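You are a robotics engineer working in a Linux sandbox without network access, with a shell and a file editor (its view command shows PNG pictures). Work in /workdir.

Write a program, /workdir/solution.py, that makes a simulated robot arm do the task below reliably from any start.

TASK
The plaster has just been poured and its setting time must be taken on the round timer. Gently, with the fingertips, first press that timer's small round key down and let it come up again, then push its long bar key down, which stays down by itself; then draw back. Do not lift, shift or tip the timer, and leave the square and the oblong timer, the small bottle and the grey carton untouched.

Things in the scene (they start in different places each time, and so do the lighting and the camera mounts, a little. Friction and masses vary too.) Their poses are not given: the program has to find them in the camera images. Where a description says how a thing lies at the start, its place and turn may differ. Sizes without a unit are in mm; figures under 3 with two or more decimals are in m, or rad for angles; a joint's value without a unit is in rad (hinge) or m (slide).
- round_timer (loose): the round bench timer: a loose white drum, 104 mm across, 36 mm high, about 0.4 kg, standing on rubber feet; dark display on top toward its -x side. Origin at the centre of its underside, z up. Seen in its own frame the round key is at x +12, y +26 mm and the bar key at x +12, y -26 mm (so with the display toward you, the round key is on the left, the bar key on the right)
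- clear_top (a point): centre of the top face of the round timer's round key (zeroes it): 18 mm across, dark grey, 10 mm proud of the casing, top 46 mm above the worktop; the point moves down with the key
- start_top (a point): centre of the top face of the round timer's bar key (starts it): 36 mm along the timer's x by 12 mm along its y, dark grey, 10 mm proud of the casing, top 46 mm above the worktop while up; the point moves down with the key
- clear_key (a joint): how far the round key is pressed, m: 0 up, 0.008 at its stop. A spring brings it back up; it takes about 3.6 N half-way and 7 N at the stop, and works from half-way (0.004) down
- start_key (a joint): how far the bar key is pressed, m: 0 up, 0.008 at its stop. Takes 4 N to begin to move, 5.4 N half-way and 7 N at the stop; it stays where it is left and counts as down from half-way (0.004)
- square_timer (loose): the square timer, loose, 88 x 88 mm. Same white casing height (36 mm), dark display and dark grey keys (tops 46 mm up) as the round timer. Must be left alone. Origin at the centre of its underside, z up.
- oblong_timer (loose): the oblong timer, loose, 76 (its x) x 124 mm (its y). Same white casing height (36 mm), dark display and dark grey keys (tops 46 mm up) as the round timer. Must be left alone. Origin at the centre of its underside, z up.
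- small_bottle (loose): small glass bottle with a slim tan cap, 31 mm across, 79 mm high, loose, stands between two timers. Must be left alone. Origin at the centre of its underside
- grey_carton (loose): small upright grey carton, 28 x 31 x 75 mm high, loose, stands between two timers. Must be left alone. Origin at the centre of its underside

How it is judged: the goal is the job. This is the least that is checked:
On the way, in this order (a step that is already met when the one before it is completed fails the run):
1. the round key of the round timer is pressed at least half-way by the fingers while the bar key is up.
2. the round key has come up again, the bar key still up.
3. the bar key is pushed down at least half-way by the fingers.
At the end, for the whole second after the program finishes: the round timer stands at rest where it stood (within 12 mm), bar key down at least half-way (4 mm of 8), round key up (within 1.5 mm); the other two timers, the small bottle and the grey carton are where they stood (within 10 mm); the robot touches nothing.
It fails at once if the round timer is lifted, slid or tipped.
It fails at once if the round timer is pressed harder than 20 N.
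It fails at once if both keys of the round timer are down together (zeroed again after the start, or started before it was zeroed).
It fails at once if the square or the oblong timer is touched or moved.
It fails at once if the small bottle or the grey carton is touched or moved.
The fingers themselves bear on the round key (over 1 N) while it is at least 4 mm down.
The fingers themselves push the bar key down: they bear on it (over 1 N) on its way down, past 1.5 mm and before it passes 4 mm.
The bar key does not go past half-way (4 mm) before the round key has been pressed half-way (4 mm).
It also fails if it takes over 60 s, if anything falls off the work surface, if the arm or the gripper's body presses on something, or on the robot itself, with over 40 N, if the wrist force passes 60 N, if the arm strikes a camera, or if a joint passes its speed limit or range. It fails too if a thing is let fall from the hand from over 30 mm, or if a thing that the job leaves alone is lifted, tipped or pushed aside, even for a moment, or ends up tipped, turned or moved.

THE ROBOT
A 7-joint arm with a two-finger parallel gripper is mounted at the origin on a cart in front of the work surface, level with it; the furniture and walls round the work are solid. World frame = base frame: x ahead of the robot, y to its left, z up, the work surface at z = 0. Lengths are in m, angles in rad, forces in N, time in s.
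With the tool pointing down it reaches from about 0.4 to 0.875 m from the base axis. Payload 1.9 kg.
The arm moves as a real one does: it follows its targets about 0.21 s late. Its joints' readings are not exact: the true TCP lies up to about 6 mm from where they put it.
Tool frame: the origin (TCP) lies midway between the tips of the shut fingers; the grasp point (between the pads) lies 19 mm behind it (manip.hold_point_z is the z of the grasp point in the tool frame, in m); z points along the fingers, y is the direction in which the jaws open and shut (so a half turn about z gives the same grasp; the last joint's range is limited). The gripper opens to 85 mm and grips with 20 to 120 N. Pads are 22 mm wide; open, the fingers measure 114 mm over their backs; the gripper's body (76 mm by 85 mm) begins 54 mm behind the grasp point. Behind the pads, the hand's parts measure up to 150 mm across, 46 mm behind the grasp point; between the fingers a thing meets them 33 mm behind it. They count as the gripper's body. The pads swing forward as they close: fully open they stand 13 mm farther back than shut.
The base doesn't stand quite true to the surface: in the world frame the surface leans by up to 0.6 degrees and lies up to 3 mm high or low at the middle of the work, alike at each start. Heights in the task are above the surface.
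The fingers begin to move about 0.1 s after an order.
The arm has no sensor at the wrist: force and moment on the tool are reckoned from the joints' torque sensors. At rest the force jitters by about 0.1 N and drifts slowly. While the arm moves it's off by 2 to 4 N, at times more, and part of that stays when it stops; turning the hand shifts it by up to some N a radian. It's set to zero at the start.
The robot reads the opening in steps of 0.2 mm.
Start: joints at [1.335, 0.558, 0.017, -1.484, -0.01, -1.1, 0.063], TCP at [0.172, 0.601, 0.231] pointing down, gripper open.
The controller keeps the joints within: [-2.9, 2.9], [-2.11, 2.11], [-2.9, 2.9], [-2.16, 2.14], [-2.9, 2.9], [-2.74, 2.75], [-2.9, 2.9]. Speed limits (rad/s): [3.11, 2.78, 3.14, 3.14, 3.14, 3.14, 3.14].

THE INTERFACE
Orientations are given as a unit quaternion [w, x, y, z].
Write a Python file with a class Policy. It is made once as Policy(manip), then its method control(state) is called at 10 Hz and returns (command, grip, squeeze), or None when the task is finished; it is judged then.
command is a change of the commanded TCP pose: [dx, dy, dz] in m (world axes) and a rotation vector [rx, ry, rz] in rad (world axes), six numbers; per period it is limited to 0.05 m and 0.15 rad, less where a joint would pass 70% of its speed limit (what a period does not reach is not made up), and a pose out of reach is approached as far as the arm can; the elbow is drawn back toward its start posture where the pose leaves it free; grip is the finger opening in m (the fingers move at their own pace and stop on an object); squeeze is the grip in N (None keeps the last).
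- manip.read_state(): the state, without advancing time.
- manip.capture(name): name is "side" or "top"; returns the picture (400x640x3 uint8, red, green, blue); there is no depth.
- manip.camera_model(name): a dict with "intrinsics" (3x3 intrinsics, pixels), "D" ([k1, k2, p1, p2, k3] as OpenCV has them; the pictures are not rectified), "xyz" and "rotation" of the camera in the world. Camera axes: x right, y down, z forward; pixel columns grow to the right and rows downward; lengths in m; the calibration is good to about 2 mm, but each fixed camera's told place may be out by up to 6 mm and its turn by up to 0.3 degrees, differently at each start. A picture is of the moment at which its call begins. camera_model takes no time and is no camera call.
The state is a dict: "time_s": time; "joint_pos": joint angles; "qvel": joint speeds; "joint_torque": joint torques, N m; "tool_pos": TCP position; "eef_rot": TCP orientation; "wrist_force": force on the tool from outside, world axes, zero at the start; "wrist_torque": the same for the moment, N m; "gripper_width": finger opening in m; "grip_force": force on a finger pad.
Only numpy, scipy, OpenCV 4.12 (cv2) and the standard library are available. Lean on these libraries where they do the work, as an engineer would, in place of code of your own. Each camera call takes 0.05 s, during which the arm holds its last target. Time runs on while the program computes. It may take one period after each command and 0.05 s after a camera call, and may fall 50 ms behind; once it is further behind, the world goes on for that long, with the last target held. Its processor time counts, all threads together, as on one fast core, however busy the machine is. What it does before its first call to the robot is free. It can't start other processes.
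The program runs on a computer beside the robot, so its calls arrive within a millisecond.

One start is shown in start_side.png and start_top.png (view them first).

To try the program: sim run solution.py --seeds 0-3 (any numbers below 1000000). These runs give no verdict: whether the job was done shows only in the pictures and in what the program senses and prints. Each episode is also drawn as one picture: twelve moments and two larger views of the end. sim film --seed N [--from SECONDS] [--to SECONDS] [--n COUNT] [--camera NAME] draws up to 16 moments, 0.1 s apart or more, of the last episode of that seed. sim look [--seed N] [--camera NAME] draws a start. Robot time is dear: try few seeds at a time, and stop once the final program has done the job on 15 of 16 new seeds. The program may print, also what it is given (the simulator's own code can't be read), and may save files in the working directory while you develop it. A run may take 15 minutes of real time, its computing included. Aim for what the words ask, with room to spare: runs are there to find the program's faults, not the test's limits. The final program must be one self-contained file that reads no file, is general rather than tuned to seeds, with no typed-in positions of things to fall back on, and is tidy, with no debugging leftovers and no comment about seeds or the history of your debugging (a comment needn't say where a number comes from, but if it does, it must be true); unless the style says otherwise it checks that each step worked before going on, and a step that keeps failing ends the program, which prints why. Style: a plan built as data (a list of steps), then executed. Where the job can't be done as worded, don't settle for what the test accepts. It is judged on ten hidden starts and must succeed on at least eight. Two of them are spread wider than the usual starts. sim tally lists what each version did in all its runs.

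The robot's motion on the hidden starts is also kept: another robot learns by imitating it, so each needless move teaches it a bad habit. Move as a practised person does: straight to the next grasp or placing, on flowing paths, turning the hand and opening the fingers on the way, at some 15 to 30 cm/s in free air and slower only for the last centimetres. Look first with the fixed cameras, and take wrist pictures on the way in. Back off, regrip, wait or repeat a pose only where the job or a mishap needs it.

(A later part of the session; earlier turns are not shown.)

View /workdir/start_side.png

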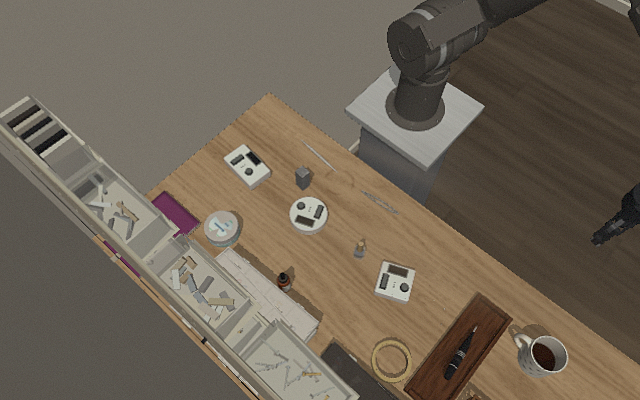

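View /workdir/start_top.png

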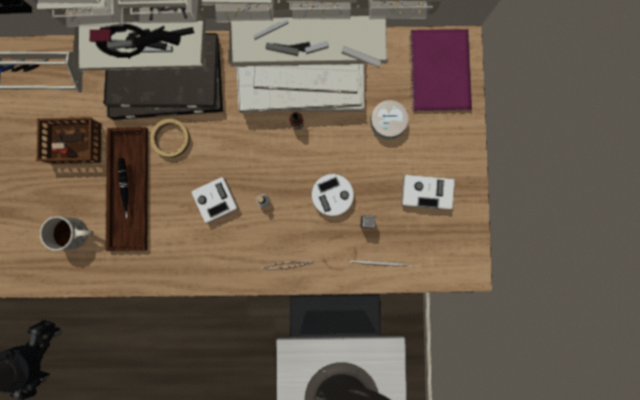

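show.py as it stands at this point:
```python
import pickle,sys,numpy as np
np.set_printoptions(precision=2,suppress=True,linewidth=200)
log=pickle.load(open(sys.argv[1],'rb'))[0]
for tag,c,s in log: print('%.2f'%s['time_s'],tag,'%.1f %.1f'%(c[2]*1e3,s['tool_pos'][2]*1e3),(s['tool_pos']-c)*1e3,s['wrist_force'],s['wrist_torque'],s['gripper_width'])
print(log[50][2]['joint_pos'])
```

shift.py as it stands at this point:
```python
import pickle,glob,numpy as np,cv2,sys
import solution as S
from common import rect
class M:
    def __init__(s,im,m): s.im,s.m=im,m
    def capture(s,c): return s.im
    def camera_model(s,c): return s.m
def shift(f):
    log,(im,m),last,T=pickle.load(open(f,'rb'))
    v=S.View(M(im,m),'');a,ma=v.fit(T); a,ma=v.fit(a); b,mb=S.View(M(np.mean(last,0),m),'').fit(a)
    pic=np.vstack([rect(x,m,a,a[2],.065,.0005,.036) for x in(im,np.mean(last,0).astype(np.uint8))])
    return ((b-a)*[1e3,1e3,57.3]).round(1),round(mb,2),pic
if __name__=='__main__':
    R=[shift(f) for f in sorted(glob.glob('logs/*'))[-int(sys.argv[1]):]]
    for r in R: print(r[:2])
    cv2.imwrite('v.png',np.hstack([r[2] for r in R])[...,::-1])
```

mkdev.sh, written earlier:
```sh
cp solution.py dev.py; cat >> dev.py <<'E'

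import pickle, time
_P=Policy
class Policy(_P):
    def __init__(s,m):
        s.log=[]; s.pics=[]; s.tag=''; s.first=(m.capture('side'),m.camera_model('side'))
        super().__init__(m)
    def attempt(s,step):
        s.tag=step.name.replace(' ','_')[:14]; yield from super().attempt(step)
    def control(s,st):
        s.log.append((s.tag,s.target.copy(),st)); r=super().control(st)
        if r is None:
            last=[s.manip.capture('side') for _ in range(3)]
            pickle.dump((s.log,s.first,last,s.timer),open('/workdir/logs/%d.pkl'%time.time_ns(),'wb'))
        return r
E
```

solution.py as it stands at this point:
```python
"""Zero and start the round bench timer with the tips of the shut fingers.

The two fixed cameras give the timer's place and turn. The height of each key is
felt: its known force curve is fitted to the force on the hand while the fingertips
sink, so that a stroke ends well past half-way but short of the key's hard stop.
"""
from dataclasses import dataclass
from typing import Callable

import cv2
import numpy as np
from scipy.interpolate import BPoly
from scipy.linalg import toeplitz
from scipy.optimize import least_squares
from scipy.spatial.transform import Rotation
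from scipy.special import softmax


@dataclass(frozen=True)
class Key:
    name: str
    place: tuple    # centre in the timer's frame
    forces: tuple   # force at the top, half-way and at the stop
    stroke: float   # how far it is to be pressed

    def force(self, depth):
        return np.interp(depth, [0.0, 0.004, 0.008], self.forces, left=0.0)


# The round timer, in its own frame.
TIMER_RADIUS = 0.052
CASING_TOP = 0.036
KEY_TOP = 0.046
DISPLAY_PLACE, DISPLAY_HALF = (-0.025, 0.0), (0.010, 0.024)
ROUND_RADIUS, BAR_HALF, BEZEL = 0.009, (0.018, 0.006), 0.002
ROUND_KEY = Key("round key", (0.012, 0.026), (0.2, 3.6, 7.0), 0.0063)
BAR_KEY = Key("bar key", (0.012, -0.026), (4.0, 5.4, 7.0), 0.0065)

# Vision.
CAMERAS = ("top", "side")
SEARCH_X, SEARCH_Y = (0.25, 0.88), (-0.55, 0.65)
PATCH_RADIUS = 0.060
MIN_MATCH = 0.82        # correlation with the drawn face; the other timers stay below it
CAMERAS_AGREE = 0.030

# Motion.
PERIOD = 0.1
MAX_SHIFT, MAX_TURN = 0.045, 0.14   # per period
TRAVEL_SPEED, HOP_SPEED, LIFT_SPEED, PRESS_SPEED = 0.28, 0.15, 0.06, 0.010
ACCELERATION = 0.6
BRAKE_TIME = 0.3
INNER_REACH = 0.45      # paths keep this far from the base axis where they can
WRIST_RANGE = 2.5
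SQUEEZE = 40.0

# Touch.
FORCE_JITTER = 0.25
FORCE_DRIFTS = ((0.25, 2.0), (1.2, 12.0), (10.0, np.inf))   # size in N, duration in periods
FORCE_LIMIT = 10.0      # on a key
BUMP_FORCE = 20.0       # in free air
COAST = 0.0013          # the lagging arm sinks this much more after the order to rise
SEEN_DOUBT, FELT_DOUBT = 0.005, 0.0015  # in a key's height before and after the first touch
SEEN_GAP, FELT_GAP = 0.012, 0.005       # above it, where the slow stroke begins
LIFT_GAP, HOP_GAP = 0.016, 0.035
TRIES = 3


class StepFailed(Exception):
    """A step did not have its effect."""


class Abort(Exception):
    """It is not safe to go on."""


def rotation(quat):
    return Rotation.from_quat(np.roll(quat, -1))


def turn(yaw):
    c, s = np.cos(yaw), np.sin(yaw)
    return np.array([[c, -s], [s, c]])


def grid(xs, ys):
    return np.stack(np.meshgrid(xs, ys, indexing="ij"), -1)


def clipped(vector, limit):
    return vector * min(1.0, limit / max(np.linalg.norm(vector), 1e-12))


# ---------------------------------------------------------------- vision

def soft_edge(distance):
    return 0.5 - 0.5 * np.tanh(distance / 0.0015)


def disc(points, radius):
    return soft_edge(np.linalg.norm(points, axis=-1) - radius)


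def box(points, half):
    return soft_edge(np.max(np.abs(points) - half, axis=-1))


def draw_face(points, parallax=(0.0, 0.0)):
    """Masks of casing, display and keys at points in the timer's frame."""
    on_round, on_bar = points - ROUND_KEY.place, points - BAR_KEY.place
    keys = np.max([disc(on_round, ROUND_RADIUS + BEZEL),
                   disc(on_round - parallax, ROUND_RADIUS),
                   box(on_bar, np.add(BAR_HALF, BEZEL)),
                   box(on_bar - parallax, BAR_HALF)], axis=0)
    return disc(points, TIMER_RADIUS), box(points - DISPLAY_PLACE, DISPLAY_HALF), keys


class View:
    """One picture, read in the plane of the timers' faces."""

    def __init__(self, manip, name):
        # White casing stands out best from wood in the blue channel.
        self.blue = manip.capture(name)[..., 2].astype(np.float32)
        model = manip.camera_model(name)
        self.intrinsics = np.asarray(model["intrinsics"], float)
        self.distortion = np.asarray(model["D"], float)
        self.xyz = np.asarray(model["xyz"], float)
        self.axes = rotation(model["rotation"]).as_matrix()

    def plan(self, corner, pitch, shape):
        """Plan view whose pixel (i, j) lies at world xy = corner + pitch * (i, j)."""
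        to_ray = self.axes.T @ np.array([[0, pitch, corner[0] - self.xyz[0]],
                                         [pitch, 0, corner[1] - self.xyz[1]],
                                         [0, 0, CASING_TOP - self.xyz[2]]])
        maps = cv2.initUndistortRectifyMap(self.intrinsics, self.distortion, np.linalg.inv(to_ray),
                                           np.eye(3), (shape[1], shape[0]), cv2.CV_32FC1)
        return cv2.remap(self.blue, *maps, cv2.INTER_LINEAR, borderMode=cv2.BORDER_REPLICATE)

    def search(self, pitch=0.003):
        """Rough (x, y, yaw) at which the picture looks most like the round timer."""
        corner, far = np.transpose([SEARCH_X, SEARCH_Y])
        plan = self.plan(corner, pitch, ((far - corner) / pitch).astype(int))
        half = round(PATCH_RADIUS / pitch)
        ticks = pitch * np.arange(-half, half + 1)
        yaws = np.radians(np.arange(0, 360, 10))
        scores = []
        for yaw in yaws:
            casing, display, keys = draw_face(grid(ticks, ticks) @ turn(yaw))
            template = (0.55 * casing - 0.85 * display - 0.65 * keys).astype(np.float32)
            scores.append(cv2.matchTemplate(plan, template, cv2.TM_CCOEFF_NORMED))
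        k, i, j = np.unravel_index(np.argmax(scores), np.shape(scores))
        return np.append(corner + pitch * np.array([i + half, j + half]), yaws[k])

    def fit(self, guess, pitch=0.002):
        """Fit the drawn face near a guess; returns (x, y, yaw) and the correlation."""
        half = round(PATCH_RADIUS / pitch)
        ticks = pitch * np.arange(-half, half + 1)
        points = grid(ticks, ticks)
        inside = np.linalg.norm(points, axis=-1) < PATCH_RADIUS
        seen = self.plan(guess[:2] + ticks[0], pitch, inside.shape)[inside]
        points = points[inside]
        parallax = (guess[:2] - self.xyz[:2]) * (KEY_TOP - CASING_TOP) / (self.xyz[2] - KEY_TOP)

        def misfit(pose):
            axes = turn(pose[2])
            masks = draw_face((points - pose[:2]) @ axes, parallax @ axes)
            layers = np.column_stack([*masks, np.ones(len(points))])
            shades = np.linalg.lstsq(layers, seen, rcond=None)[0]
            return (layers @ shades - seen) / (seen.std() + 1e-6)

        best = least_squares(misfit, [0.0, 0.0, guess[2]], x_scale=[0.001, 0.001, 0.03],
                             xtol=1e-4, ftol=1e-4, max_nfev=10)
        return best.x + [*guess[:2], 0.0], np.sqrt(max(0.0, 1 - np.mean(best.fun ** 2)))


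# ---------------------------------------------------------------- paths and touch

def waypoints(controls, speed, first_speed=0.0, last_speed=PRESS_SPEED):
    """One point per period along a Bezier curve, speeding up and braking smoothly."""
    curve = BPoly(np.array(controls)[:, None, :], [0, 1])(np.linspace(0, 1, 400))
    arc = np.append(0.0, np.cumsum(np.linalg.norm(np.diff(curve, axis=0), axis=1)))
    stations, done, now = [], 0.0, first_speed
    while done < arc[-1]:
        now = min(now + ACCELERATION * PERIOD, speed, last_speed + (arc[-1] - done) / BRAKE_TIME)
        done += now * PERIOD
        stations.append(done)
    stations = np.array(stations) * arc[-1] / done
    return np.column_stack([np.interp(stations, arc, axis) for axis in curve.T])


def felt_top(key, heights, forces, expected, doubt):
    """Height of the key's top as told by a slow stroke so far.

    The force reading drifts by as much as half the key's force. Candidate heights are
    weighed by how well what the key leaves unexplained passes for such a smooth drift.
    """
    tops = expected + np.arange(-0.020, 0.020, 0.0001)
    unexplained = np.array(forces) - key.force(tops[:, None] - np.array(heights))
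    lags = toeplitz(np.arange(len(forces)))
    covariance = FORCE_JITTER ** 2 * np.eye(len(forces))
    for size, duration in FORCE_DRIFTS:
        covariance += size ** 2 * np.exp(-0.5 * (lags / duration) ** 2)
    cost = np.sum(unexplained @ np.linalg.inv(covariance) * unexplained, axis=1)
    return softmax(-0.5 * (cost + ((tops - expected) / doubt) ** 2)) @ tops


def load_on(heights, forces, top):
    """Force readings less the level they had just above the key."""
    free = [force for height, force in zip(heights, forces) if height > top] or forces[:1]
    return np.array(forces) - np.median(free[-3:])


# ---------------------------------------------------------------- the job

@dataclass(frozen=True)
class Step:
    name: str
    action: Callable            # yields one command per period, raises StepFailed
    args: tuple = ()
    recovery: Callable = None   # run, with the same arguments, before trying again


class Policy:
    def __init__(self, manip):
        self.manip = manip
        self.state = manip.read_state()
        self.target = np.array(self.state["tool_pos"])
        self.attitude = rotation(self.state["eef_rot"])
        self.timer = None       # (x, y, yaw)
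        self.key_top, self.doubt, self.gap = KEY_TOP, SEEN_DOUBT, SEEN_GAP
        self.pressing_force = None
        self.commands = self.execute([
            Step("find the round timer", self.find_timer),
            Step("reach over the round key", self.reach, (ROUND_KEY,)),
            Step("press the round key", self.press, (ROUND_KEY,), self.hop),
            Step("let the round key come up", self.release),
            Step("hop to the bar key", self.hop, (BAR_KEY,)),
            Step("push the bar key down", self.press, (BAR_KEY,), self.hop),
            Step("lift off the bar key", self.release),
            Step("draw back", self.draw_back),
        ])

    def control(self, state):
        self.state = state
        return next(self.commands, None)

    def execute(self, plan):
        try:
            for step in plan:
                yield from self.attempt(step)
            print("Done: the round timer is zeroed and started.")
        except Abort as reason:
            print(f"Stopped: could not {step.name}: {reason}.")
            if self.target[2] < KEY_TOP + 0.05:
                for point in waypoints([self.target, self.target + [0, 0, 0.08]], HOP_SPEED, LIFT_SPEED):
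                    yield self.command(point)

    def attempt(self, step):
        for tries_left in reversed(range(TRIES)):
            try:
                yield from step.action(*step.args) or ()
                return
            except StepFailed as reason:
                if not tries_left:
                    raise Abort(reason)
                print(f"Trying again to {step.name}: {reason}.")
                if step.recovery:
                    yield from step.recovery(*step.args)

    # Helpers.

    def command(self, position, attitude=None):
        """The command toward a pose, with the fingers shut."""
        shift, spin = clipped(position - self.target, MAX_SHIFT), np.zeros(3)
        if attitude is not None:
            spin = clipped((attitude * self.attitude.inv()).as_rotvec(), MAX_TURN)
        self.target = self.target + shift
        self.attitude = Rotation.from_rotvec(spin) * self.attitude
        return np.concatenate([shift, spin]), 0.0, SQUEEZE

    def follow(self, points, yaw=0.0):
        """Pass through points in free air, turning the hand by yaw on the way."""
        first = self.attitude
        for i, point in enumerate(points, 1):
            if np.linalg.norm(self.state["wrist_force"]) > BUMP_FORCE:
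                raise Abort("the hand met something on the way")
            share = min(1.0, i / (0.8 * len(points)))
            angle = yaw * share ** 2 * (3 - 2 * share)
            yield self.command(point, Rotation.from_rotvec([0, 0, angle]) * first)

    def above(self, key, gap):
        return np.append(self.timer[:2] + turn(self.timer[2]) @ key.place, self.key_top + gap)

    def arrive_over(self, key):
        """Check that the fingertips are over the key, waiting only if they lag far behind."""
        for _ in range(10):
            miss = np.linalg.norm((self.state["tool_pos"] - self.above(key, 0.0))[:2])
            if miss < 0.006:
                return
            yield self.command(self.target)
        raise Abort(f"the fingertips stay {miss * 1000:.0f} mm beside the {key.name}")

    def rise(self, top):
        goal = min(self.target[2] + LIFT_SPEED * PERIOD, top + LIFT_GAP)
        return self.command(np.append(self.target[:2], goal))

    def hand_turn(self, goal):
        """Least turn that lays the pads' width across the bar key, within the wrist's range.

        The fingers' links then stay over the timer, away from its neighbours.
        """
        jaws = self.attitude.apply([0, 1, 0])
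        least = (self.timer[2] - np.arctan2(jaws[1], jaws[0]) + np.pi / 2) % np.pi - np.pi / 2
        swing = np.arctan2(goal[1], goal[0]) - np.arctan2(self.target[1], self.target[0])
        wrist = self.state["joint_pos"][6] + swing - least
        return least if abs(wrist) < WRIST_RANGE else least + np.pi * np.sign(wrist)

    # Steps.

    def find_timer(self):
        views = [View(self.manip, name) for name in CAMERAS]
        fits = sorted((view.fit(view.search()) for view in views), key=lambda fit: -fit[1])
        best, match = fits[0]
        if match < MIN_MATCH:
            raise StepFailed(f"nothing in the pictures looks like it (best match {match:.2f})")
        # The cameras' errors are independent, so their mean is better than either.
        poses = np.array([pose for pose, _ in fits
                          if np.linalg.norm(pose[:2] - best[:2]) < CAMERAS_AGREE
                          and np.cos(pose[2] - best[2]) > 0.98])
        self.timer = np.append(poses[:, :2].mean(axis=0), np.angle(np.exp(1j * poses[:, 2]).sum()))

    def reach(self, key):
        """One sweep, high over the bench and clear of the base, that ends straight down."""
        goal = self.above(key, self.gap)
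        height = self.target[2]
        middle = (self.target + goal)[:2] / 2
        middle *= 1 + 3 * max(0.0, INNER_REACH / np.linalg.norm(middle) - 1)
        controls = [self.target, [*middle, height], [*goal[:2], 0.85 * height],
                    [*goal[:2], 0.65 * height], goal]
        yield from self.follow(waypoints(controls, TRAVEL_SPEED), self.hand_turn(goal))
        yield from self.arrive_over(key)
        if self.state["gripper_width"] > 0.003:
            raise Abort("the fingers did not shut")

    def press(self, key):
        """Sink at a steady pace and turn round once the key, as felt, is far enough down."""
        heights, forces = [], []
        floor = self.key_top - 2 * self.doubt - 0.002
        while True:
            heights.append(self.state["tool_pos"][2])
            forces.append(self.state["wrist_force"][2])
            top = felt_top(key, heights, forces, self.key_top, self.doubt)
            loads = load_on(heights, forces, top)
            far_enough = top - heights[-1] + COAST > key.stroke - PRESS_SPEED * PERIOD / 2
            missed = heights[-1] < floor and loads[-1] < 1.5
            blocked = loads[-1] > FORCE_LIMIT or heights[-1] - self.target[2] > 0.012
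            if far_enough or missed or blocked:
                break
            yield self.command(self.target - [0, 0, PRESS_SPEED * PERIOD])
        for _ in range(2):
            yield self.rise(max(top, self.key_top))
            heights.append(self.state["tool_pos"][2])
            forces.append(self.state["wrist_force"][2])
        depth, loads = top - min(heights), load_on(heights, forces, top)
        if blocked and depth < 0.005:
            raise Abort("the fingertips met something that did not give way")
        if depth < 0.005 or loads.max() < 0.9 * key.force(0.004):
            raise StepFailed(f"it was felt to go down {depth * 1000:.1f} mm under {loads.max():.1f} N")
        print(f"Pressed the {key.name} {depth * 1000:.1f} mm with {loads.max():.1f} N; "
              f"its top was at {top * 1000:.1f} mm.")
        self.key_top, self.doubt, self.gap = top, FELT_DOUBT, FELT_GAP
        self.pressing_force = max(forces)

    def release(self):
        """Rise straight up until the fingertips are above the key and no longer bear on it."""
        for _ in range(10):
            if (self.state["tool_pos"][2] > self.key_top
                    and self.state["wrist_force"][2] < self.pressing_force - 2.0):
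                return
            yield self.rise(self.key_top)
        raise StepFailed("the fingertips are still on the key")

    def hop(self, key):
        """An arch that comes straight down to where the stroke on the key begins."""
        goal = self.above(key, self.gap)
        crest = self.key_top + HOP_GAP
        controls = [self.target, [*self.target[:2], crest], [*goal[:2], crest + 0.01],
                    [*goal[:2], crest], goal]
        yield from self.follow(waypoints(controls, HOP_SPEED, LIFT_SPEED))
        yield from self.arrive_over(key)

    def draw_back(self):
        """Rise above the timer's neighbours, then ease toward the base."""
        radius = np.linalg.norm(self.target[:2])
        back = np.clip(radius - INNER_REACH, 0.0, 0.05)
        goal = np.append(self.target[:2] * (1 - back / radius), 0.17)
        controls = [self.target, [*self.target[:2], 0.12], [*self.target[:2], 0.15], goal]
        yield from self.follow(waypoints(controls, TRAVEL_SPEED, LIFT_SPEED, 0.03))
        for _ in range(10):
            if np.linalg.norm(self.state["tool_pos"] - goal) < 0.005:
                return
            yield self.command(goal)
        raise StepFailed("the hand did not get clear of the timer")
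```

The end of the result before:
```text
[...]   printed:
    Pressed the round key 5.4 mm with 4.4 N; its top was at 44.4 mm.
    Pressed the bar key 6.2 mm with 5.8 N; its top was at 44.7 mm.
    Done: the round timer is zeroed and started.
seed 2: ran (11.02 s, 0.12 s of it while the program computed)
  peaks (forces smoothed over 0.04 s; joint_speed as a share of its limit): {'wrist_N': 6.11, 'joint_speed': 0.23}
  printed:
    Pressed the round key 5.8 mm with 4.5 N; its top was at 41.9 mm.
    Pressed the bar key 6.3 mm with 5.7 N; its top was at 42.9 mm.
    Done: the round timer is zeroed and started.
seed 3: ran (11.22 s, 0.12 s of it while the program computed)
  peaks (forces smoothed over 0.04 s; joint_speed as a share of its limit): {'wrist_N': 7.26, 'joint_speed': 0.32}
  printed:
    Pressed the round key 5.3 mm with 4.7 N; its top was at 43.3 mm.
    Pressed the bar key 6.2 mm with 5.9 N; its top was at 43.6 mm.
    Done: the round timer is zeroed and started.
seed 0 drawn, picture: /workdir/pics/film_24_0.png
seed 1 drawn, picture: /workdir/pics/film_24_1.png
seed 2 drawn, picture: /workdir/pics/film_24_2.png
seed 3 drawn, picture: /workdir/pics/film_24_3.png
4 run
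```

```bash
cd /workdir; for n in 4 7; do python3 show.py $(ls logs/*|sed -n ${n}p) | grep -v -e reach -e draw| tail -n +12 | cut -c1-78; done; python3 shift.py 4
```

```text
4.98 press_the_roun 47.0 49.7 [0.15 0.3  2.73] [-7.01  0.23  0.68] [-0.    0.1
5.08 press_the_roun 46.0 48.7 [0.15 0.3  2.72] [-6.96  0.69  0.74] [ 0.01  0.1
5.18 press_the_roun 45.0 47.7 [0.15 0.29 2.72] [-6.78  0.98  1.43] [ 0.01  0.0
5.28 press_the_roun 44.0 46.7 [0.15 0.29 2.72] [-6.56  1.32  1.2 ] [ 0.02  0.0
5.38 press_the_roun 43.0 45.7 [0.14 0.29 2.72] [-6.63  1.21  1.58] [ 0.    0.0
5.48 press_the_roun 42.0 44.7 [0.15 0.29 2.72] [-6.76  0.89  1.67] [-0.02  0.0
5.58 press_the_roun 41.0 43.7 [0.15 0.29 2.74] [-6.87  0.8   2.47] [-0.01  0.0
5.68 press_the_roun 40.0 42.8 [0.15 0.28 2.78] [-7.43  1.04  3.09] [ 0.01  0.1
5.78 press_the_roun 39.0 41.8 [0.16 0.28 2.81] [-7.44  0.53  4.03] [ 0.    0.1
5.88 press_the_roun 38.0 40.8 [0.16 0.27 2.82] [-7.86  0.71  4.59] [ 0.02  0.1
5.98 press_the_roun 37.0 39.8 [0.16 0.27 2.83] [-8.7   0.78  5.39] [ 0.02  0.2
6.08 press_the_roun 43.0 39.1 [ 0.14  0.26 -3.93] [-7.38  0.83  6.03] [ 0.03  
6.18 press_the_roun 49.0 39.0 [  0.2    0.21 -10.04] [-9.45  2.19  5.81] [ 0.3
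6.28 let_the_round_ 55.0 41.3 [ -0.19   0.18 -13.68] [-5.15  1.64  2.34] [ 0.1
6.38 let_the_round_ 60.4 47.3 [ -1.81   0.14 -13.08] [-7.74  0.3  -0.47] [ 0.0
6.48 hop_to_the_bar 70.4 54.1 [  3.52   0.48 -16.27] [-5.8   0.36 -1.45] [ 0.0
6.58 hop_to_the_bar 77.4 62.5 [ 16.69   1.38 -14.97] [-4.92  1.15 -0.74] [ 0.0
6.68 hop_to_the_bar 80.1 70.3 [25.24  2.14 -9.78] [-5.42  0.96  0.09] [ 0.03  
6.78 hop_to_the_bar 75.4 76.0 [25.69  2.23  0.61] [-5.7   1.09  0.46] [ 0.04  
6.88 hop_to_the_bar 66.5 77.7 [17.43  0.57 11.22] [-5.43  1.23  0.13] [0.04 0.
6.98 hop_to_the_bar 59.9 74.3 [ 9.62 -0.65 14.39] [-4.74  1.02  0.48] [0.01 0.
7.08 hop_to_the_bar 55.5 69.9 [ 5.41 -0.61 14.39] [-5.36 -0.25  0.68] [ 0.    
7.18 hop_to_the_bar 52.6 64.0 [ 2.84 -0.81 11.42] [-6.66  0.36  0.24] [ 0.    
7.28 hop_to_the_bar 50.7 58.4 [ 0.98 -1.1   7.76] [-6.79  0.    0.65] [-0.01  
7.38 hop_to_the_bar 49.4 54.7 [ 0.11 -1.31  5.31] [-6.67 -0.42  1.27] [-0.03  
7.48 push_the_bar_k 48.4 52.5 [-0.07 -1.13  4.11] [-7.39  0.18  1.08] [-0.02  
7.58 push_the_bar_k 47.4 50.8 [0.11 0.39 3.47] [-7.23  0.15  1.18] [-0.01  0.0
7.68 push_the_bar_k 46.4 49.5 [0.23 1.34 3.19] [-6.44 -0.17  1.06] [-0.01  0.0
7.78 push_the_bar_k 45.4 48.4 [0.24 1.6  3.02] [-6.16 -0.04  1.65] [-0.02  0.0
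7.88 push_the_bar_k 44.4 47.3 [0.21 1.1  2.91] [-6.03  0.    1.35] [-0.02  0.0
7.98 push_the_bar_k 43.4 46.2 [0.18 0.64 2.83] [-5.62 -0.31  1.78] [-0.03 -0. 
8.08 push_the_bar_k 42.4 45.1 [0.16 0.4  2.78] [-5.86  0.1   1.93] [-0.03 -0. 
8.18 push_the_bar_k 41.4 44.2 [0.15 0.29 2.81] [-6.    0.75  6.16] [ 0.07  0.0
8.28 push_the_bar_k 40.4 43.3 [0.16 0.29 2.9 ] [-6.98  0.88  6.36] [ 0.08  0.1
8.38 push_the_bar_k 39.4 42.2 [0.16 0.29 2.88] [-6.99  0.74  6.74] [ 0.08  0.1
8.48 push_the_bar_k 38.4 41.2 [0.16 0.28 2.83] [-7.16  0.9   6.92] [ 0.09  0.2
8.58 push_the_bar_k 37.4 40.2 [0.15 0.28 2.8 ] [-7.44  0.85  7.11] [ 0.1   0.2
8.68 push_the_bar_k 36.4 39.2 [0.15 0.28 2.81] [-7.64  0.88  7.53] [ 0.09  0.2
8.78 push_the_bar_k 42.4 38.4 [ 0.13  0.27 -3.94] [-6.76  1.32  7.44] [ 0.11  
8.88 push_the_bar_k 48.4 38.4 [ 0.13  0.28 -9.94] [-6.84  1.2   6.9 ] [ 0.09  
8.98 lift_off_the_b 54.4 40.0 [ -1.75   0.66 -14.39] [-6.41  0.94 -0.36] [ 0.0
9.08 lift_off_the_b 60.4 45.3 [ -3.24   1.49 -15.05] [-5.18 -0.28 -0.69] [ 0.0
[ 0.15  0.71 -0.15 -1.85  0.17 -0.6  -0.17]
3.98 press_the_roun 47.0 49.7 [0.16 0.33 2.73] [ 1.08 -0.28  1.96] [ 0.01 -0.1
4.08 press_the_roun 46.0 48.7 [0.15 0.32 2.73] [ 1.7  -0.5   2.04] [ 0.02 -0.0
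4.17 press_the_roun 45.0 47.7 [0.15 0.31 2.73] [ 1.13 -0.76  2.22] [ 0.03 -0.1
4.28 press_the_roun 44.0 46.7 [0.15 0.31 2.73] [ 1.34 -0.46  2.51] [ 0.02 -0.1
4.38 press_the_roun 43.0 45.7 [0.15 0.3  2.73] [ 1.97 -0.31  2.55] [ 0.01 -0.1
4.47 press_the_roun 42.0 44.7 [0.15 0.3  2.73] [2.34 0.24 2.65] [-0.01 -0.1   
4.58 press_the_roun 41.0 43.7 [0.15 0.3  2.73] [2.   0.7  3.21] [-0.02 -0.15  
4.67 press_the_roun 40.0 42.7 [0.15 0.3  2.73] [1.91 0.24 3.39] [-0.02 -0.11  
4.78 press_the_roun 39.0 41.8 [0.17 0.3  2.78] [2.25 0.23 3.6 ] [-0.03 -0.03  
4.88 press_the_roun 38.0 40.8 [0.18 0.3  2.82] [2.13 0.06 4.37] [-0.04 -0.01  
4.97 press_the_roun 37.0 39.8 [0.19 0.29 2.84] [ 1.67 -0.02  4.93] [-0.06  0.0
5.08 press_the_roun 36.0 38.9 [0.21 0.3  2.85] [1.57 0.21 5.47] [-0.09  0.07  
5.17 press_the_roun 35.0 37.9 [0.22 0.29 2.86] [ 1.41 -0.07  6.21] [-0.08  0.0
5.28 press_the_roun 34.0 36.9 [0.22 0.29 2.86] [ 0.83 -0.2   6.99] [-0.08  0.0
5.38 press_the_roun 40.0 36.1 [ 0.16  0.25 -3.92] [0.72 0.41 7.47] [-0.04 -0.0
5.47 press_the_roun 46.0 36.1 [ 0.14  0.22 -9.87] [0.9  0.61 7.73] [ 0.02 -0.0
5.58 let_the_round_ 52.0 37.2 [ -0.3   -0.08 -14.75] [4.37 3.78 5.96] [ 0.56 -
5.67 let_the_round_ 57.9 42.1 [ -2.16  -1.53 -15.75] [1.84 0.69 1.3 ] [ 0.1  -
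5.78 hop_to_the_bar 67.9 49.1 [ -2.96  -8.18 -18.85] [ 0.94 -0.46  0.55] [ 0.0
5.88 hop_to_the_bar 74.9 57.7 [ -1.79 -18.83 -17.28] [-0.12 -1.27  0.07] [-0.0
5.97 hop_to_the_bar 77.6 67.1 [  1.2  -24.52 -10.54] [-0.15 -0.36  0.14] [-0.0
6.08 hop_to_the_bar 72.9 73.5 [  2.7  -26.03   0.63] [-0.07  0.11 -0.6 ] [-0.0
6.17 hop_to_the_bar 64.0 77.4 [  3.25 -16.83  13.45] [0.88 0.14 0.69] [ 0.03  
6.28 hop_to_the_bar 57.4 73.8 [ 2.35 -8.61 16.4 ] [ 1.64 -1.11  0.11] [ 0.11  
6.38 hop_to_the_bar 53.0 65.7 [-0.15 -6.04 12.68] [ 0.54 -0.9  -0.06] [ 0.01  
6.47 hop_to_the_bar 50.1 58.6 [-0.81 -3.17  8.48] [-0.78 -0.22 -0.44] [ 0.03 -
6.58 hop_to_the_bar 48.2 54.2 [-0.84 -1.43  6.  ] [-0.64 -0.5  -0.1 ] [ 0.03 -
6.67 hop_to_the_bar 46.9 51.6 [-0.02 -0.7   4.79] [-0.56 -0.06  0.28] [ 0.   -
6.78 push_the_bar_k 45.9 49.9 [ 0.45 -0.06  4.04] [ 0.39 -0.21  0.11] [ 0.01  
6.88 push_the_bar_k 44.9 48.5 [0.72 0.41 3.66] [0.53 0.04 0.68] [ 0.   -0.03  
6.97 push_the_bar_k 43.9 47.4 [0.91 0.74 3.5 ] [0.22 0.1  0.58] [ 0.   -0.03  
7.08 push_the_bar_k 42.9 46.3 [1.08 0.99 3.44] [ 0.04 -0.23  0.54] [ 0.01 -0.0
7.17 push_the_bar_k 41.9 45.3 [1.22 1.18 3.44] [-0.21  0.21  1.06] [-0.01 -0.0
7.28 push_the_bar_k 40.9 44.3 [1.37 1.34 3.46] [-0.77  0.07  1.32] [-0.01 -0.1
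7.38 push_the_bar_k 39.9 43.4 [1.52 1.49 3.51] [-0.67  0.75  1.  ] [-0.03 -0.1
7.47 push_the_bar_k 38.9 42.5 [1.62 1.59 3.63] [-1.52  0.47  4.99] [-0.08  0.0
7.58 push_the_bar_k 37.9 41.7 [1.67 1.62 3.82] [-2.67 -0.4   5.19] [-0.24  0.2
7.67 push_the_bar_k 36.9 40.7 [1.72 1.65 3.87] [-3.5  -1.37  5.08] [-0.36  0.5
7.78 push_the_bar_k 35.9 39.4 [1.62 1.55 3.54] [-1.24  1.59  5.31] [0.09 0.06 
7.88 push_the_bar_k 34.9 38.3 [1.59 1.51 3.45] [-0.72  1.89  5.67] [0.23 0.01 
7.97 push_the_bar_k 33.9 37.4 [1.61 1.51 3.51] [-0.81  1.61  6.28] [0.24 0.05 
8.07 push_the_bar_k 39.9 36.6 [ 1.58  1.49 -3.25] [-0.12  2.54  6.72] [ 0.36 -
8.18 push_the_bar_k 45.9 36.6 [ 1.59  1.49 -9.24] [-0.19  2.29  6.2 ] [ 0.32 -
8.28 lift_off_the_b 51.9 37.5 [  0.36   0.42 -14.35] [-0.36  0.19 -0.04] [-0.0
8.38 lift_off_the_b 57.9 42.6 [ -1.01  -0.66 -15.3 ] [ 0.1   0.31 -0.89] [-0.0
8.47 lift_off_the_b 58.9 49.7 [-1.5  -0.96 -9.13] [ 1.56 -0.12 -0.36] [-0.    
[ 0.66  0.74 -0.02 -1.76  0.02 -0.64 -1.05]
(array([-0.1, -0. , -0.2]), np.float64(0.95))
(array([ 0.2,  0.3, -0.9]), np.float64(0.69))
(array([-0.3,  0. ,  0.7]), np.float64(0.61))
(array([-0. ,  0.1, -0.2]), np.float64(0.93))
```

```bash
cd /workdir; sed -i 's/^COAST = 0.0013/COAST = 0.0008/; s/7.0), 0.0063)/7.0), 0.0062)/; s/7.0), 0.0065)/7.0), 0.0064)/; s/0.9 \* key.force/0.75 * key.force/' solution.py; sh mkdev.sh; for s in 5 11 13-15; do sim run dev.py --seeds $s | grep -v -e drawn -e printed; done; python3 shift.py 5
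cat > lat.py <<'E'
import pickle,glob,numpy as np,sys
for f in sorted(glob.glob('logs/*'))[-int(sys.argv[1]):]:
    log=pickle.load(open(f,'rb'))[0]; o=''
    for tag in('press','push'):
        I=[i for i,(t,c,s) in enumerate(log) if t.startswith(tag)]; e=I[-1]
        F=np.array([log[i][2]['wrist_force'] for i in range(e-11,e+2)]); P=np.array([log[i][2]['tool_pos']-log[i][1] for i in range(e-7,e+2)])
        o+=' %s latF %.1f slip %.1f err %.1f'%(tag,np.linalg.norm(F[:,:2]-F[:3,:2].mean(0),axis=1).max(),1e3*np.linalg.norm(np.ptp(P[:,:2],axis=0)),1e3*np.linalg.norm(P[0,:2]))
    Q=np.array([s['joint_pos'] for t,c,s in log])
    print(o,'q4 %.2f q7 %.2f'%(Q[:,3].min(),abs(Q[:,6]).max()),'maxF %.1f'%max(np.linalg.norm(s['wrist_force']) for t,c,s in log if t[:3] in('rea','hop','dra')), log[e][1].round(3))
E
python3 lat.py 9
```

View /workdir/v.png

```text
seed 5: ran (12.37 s, 0.17 s of it while the program computed)
  peaks (forces smoothed over 0.04 s; joint_speed as a share of its limit): {'wrist_N': 5.82, 'joint_speed': 0.21}
    Pressed the round key 6.2 mm with 5.1 N; its top was at 45.1 mm.
    Pressed the bar key 6.1 mm with 6.6 N; its top was at 45.3 mm.
    Done: the round timer is zeroed and started.
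1 run
seed 11: ran (10.65 s, 0.15 s of it while the program computed)
  peaks (forces smoothed over 0.04 s; joint_speed as a share of its limit): {'wrist_N': 6.75, 'joint_speed': 0.15}
    Pressed the round key 5.8 mm with 4.6 N; its top was at 42.7 mm.
    Pressed the bar key 6.4 mm with 6.8 N; its top was at 42.5 mm.
    Done: the round timer is zeroed and started.
1 run
seed 13: ran (12.3 s, 0.2 s of it while the program computed)
  peaks (forces smoothed over 0.04 s; joint_speed as a share of its limit): {'wrist_N': 6.07, 'joint_speed': 0.21}
    Pressed the round key 6.2 mm with 4.9 N; its top was at 45.2 mm.
    Pressed the bar key 6.2 mm with 5.3 N; its top was at 44.6 mm.
    Done: the round timer is zeroed and started.
seed 14: ran (11.17 s, 0.17 s of it while the program computed)
  peaks (forces smoothed over 0.04 s; joint_speed as a share of its limit): {'wrist_N': 6.09, 'joint_speed': 0.17}
    Pressed the round key 6.3 mm with 3.5 N; its top was at 44.4 mm.
    Pressed the bar key 6.3 mm with 7.3 N; its top was at 43.8 mm.
    Done: the round timer is zeroed and started.
seed 15: ran (11.47 s, 0.17 s of it while the program computed)
  peaks (forces smoothed over 0.04 s; joint_speed as a share of its limit): {'wrist_N': 6.38, 'joint_speed': 0.15}
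    Pressed the round key 6.2 mm with 4.8 N; its top was at 44.3 mm.
    Pressed the bar key 6.3 mm with 6.0 N; its top was at 42.7 mm.
    Done: the round timer is zeroed and started.
3 run
(array([ 0.1, -0.1,  0.3]), np.float64(0.86))
(array([0.1, 0.1, 0.1]), np.float64(0.88))
(array([ 0.3,  0.1, -0.7]), np.float64(0.76))
(array([ 0. , -0. , -0.1]), np.float64(0.87))
(array([ 0.4, -0. , -0.1]), np.float64(0.78))
 press latF 2.9 slip 0.4 err 0.3 push latF 2.0 slip 2.0 err 0.3 q4 -2.00 q7 0.22 maxF 7.9 [ 0.48  -0.012  0.048]
 press latF 4.5 slip 1.3 err 0.5 push latF 2.4 slip 1.7 err 0.6 q4 -1.99 q7 1.18 maxF 4.8 [ 0.506 -0.043  0.049]
 press latF 6.3 slip 1.4 err 0.4 push latF 3.7 slip 2.2 err 0.6 q4 -2.06 q7 1.88 maxF 3.4 [0.443 0.133 0.047]
 press latF 4.2 slip 0.6 err 0.3 push latF 3.5 slip 1.8 err 2.3 q4 -1.76 q7 1.05 maxF 2.8 [0.478 0.371 0.046]
 press latF 3.2 slip 0.2 err 0.3 push latF 1.4 slip 2.0 err 0.3 q4 -1.99 q7 0.23 maxF 8.5 [ 0.438 -0.198  0.049]
 press latF 3.4 slip 0.3 err 0.3 push latF 3.7 slip 1.8 err 1.4 q4 -1.83 q7 0.59 maxF 3.7 [0.435 0.392 0.046]
 press latF 3.1 slip 0.8 err 0.3 push latF 1.0 slip 2.2 err 0.3 q4 -2.06 q7 0.07 maxF 3.4 [0.432 0.131 0.047]
 press latF 3.8 slip 1.4 err 0.3 push latF 2.4 slip 2.1 err 0.5 q4 -2.01 q7 1.50 maxF 4.2 [ 0.461 -0.139  0.048]
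 press latF 3.3 slip 0.5 err 0.3 push latF 3.2 slip 1.0 err 0.3 q4 -1.56 q7 0.83 maxF 3.2 [0.613 0.263 0.046]
```

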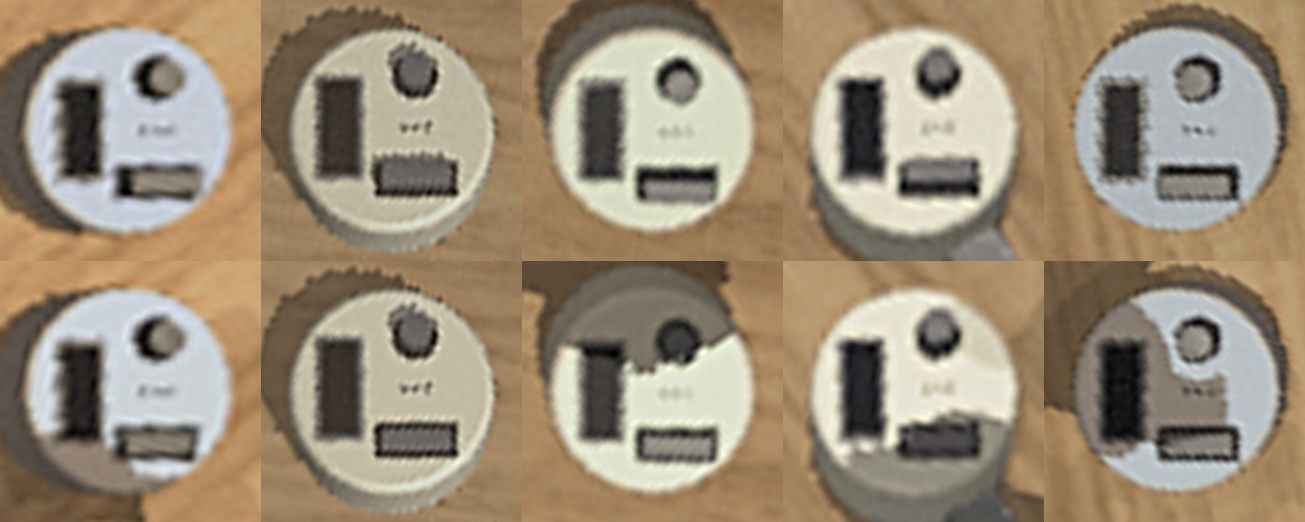

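```bash
cd /workdir; cat > an2.py <<'E'
import pickle,glob,numpy as np,solution as S
np.set_printoptions(precision=2,suppress=True,linewidth=250)
for f in sorted(glob.glob('logs/*'))[3:]:
    log=pickle.load(open(f,'rb'))[0]
    L=[s for t,c,s in log if t.startswith('push')]; z=np.array([s['tool_pos'][2] for s in L]);F=np.array([s['wrist_force'][2] for s in L]); i=np.argmax(np.diff(F))
    L=[(c,s) for t,c,s in log if t.startswith('press')][:-2]
    print('bar between %.1f %.1f'%(z[i]*1e3,z[i+1]*1e3),'round est %.1f'%(1e3*S.felt_top(S.ROUND_KEY,[s['tool_pos'][2] for c,s in L],[s['wrist_force'][2] for c,s in L],.046,.005)),'dy keys %.0f'%(1e3*(log[-25][1][1]-L[0][0][1])))
    L=L[-17:]
    print('  z  ',' '.join('%5.1f'%(s['tool_pos'][2]*1e3) for c,s in L))
    print('  F  ',' '.join('%5.1f'%(s['wrist_force'][2]) for c,s in L))
    print('  lag',' '.join('%5.0f'%((s['tool_pos'][2]-c[2])*1e6-2700) for c,s in L))
E
python3 an2.py
```

```text
bar between 45.1 44.2 round est 44.3 dy keys -3
  z    55.9  54.8  53.8  52.7  51.7  50.7  49.7  48.7  47.7  46.7  45.7  44.7  43.7  42.8  41.8  40.8  39.8
  F    -0.5  -0.5  -0.4  -0.2   0.0   0.7   0.7   0.7   1.4   1.2   1.6   1.7   2.5   3.1   4.0   4.6   5.4
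  lag   162   102    63    45    34    29    25    24    24    21    22    24    39    76   107   123   130
bar between 45.5 44.4 round est 44.5 dy keys 40
  z    55.9  54.8  53.8  52.7  51.7  50.7  49.7  48.7  47.7  46.7  45.7  44.7  43.7  42.7  41.8  40.8  39.8
  F    -0.4  -0.2  -0.1  -0.0  -0.2  -0.6  -0.1   0.1   0.3   0.2   0.2   0.1   1.2   1.9   2.5   3.5   3.9
  lag   224   127    73    40    23    12     8     2    -3    -5    -3    -4    22    49    69    80    84
bar between 44.1 43.2 round est 43.3 dy keys 47
  z    54.5  53.4  52.5  51.6  50.7  49.7  48.7  47.7  46.7  45.7  44.7  43.7  42.8  41.8  40.8  39.8  38.8
  F    -0.6  -0.6  -0.7  -0.4   0.0  -0.1  -0.1  -0.2   0.2  -0.2  -0.4  -0.3   0.4   1.2   2.3   3.1   3.9
  lag  -188  -284  -178   -65   -32   -15     2    11    15    18    22    30    58    84    97   104   106
bar between 43.4 42.5 round est 42.0 dy keys 52
  z    52.8  51.7  50.7  49.7  48.7  47.7  46.7  45.7  44.7  43.7  42.7  41.8  40.8  39.8  38.9  37.9  36.9
  F     1.4   1.8   2.0   2.0   2.0   2.2   2.5   2.6   2.7   3.2   3.4   3.6   4.4   4.9   5.5   6.2   7.0
  lag    52    42    35    31    31    28    28    28    27    26    32    78   116   138   152   158   160
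bar between 45.9 44.9 round est 45.1 dy keys 32
  z    55.9  54.8  53.8  52.7  51.7  50.7  49.7  48.7  47.7  46.7  45.7  44.7  43.8  42.8  41.8  40.8  39.8
  F     1.5   2.2   1.7   1.2   1.0   0.6   0.9   1.0   1.0   1.1   0.9   1.5   2.1   2.9   3.8   4.2   5.4
  lag   157    97    60    43    33    29    24    25    23    23    21    30    66    99   118   127   133
bar between 42.9 42.0 round est 42.8 dy keys 8
  z    53.8  52.7  51.7  50.7  49.7  48.7  47.7  46.7  45.7  44.7  43.7  42.7  41.8  40.8  39.8  38.8  37.8
  F     1.9   1.4   1.2   1.2   1.5   1.4   1.3   1.3   1.8   1.9   1.9   2.1   3.0   3.7   4.5   5.3   6.0
  lag    67    46    31    28    26    24    22    21    22    23    22    27    61    96   115   125   130
bar between 44.1 43.2 round est 44.4 dy keys -11
  z    54.8  53.8  52.7  51.7  50.7  49.7  48.7  47.7  46.7  45.7  44.7  43.7  42.8  41.8  40.8  39.8  38.8
  F     0.4   0.9   0.7   1.0   1.2   0.9   1.4   1.1   0.8   0.8   0.6   1.5   2.3   2.8   3.1   3.7   4.4
  lag   102    60    38    30    22    24    23    25    22    26    24    27    56    90   108   115   122
bar between 45.0 44.1 round est 45.2 dy keys 42
  z    55.9  54.8  53.8  52.8  51.7  50.7  49.7  48.7  47.7  46.7  45.7  44.7  43.8  42.8  41.8  40.8  39.8
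  F     1.0   1.4   1.5   1.3   1.6   1.4   1.4   1.4   1.4   1.6   1.6   2.2   2.9   4.2   4.9   6.1   6.4
  lag   174   105    71    51    39    31    29    26    26    26    24    30    57    80    97   104   108
bar between 43.0 42.3 round est 44.2 dy keys -50
  z    54.9  53.8  52.8  51.8  50.7  49.7  48.7  47.7  46.7  45.7  44.7  43.7  42.7  41.8  40.8  39.9  38.9
  F     1.8   1.6   1.4   1.0   1.2   1.3   1.5   1.4   1.0   0.7   0.9   1.3   2.1   2.8   3.3   4.1   5.1
  lag   217   131    90    60    49    40    35    32    28    27    27    28    26    80   141   183   197
```

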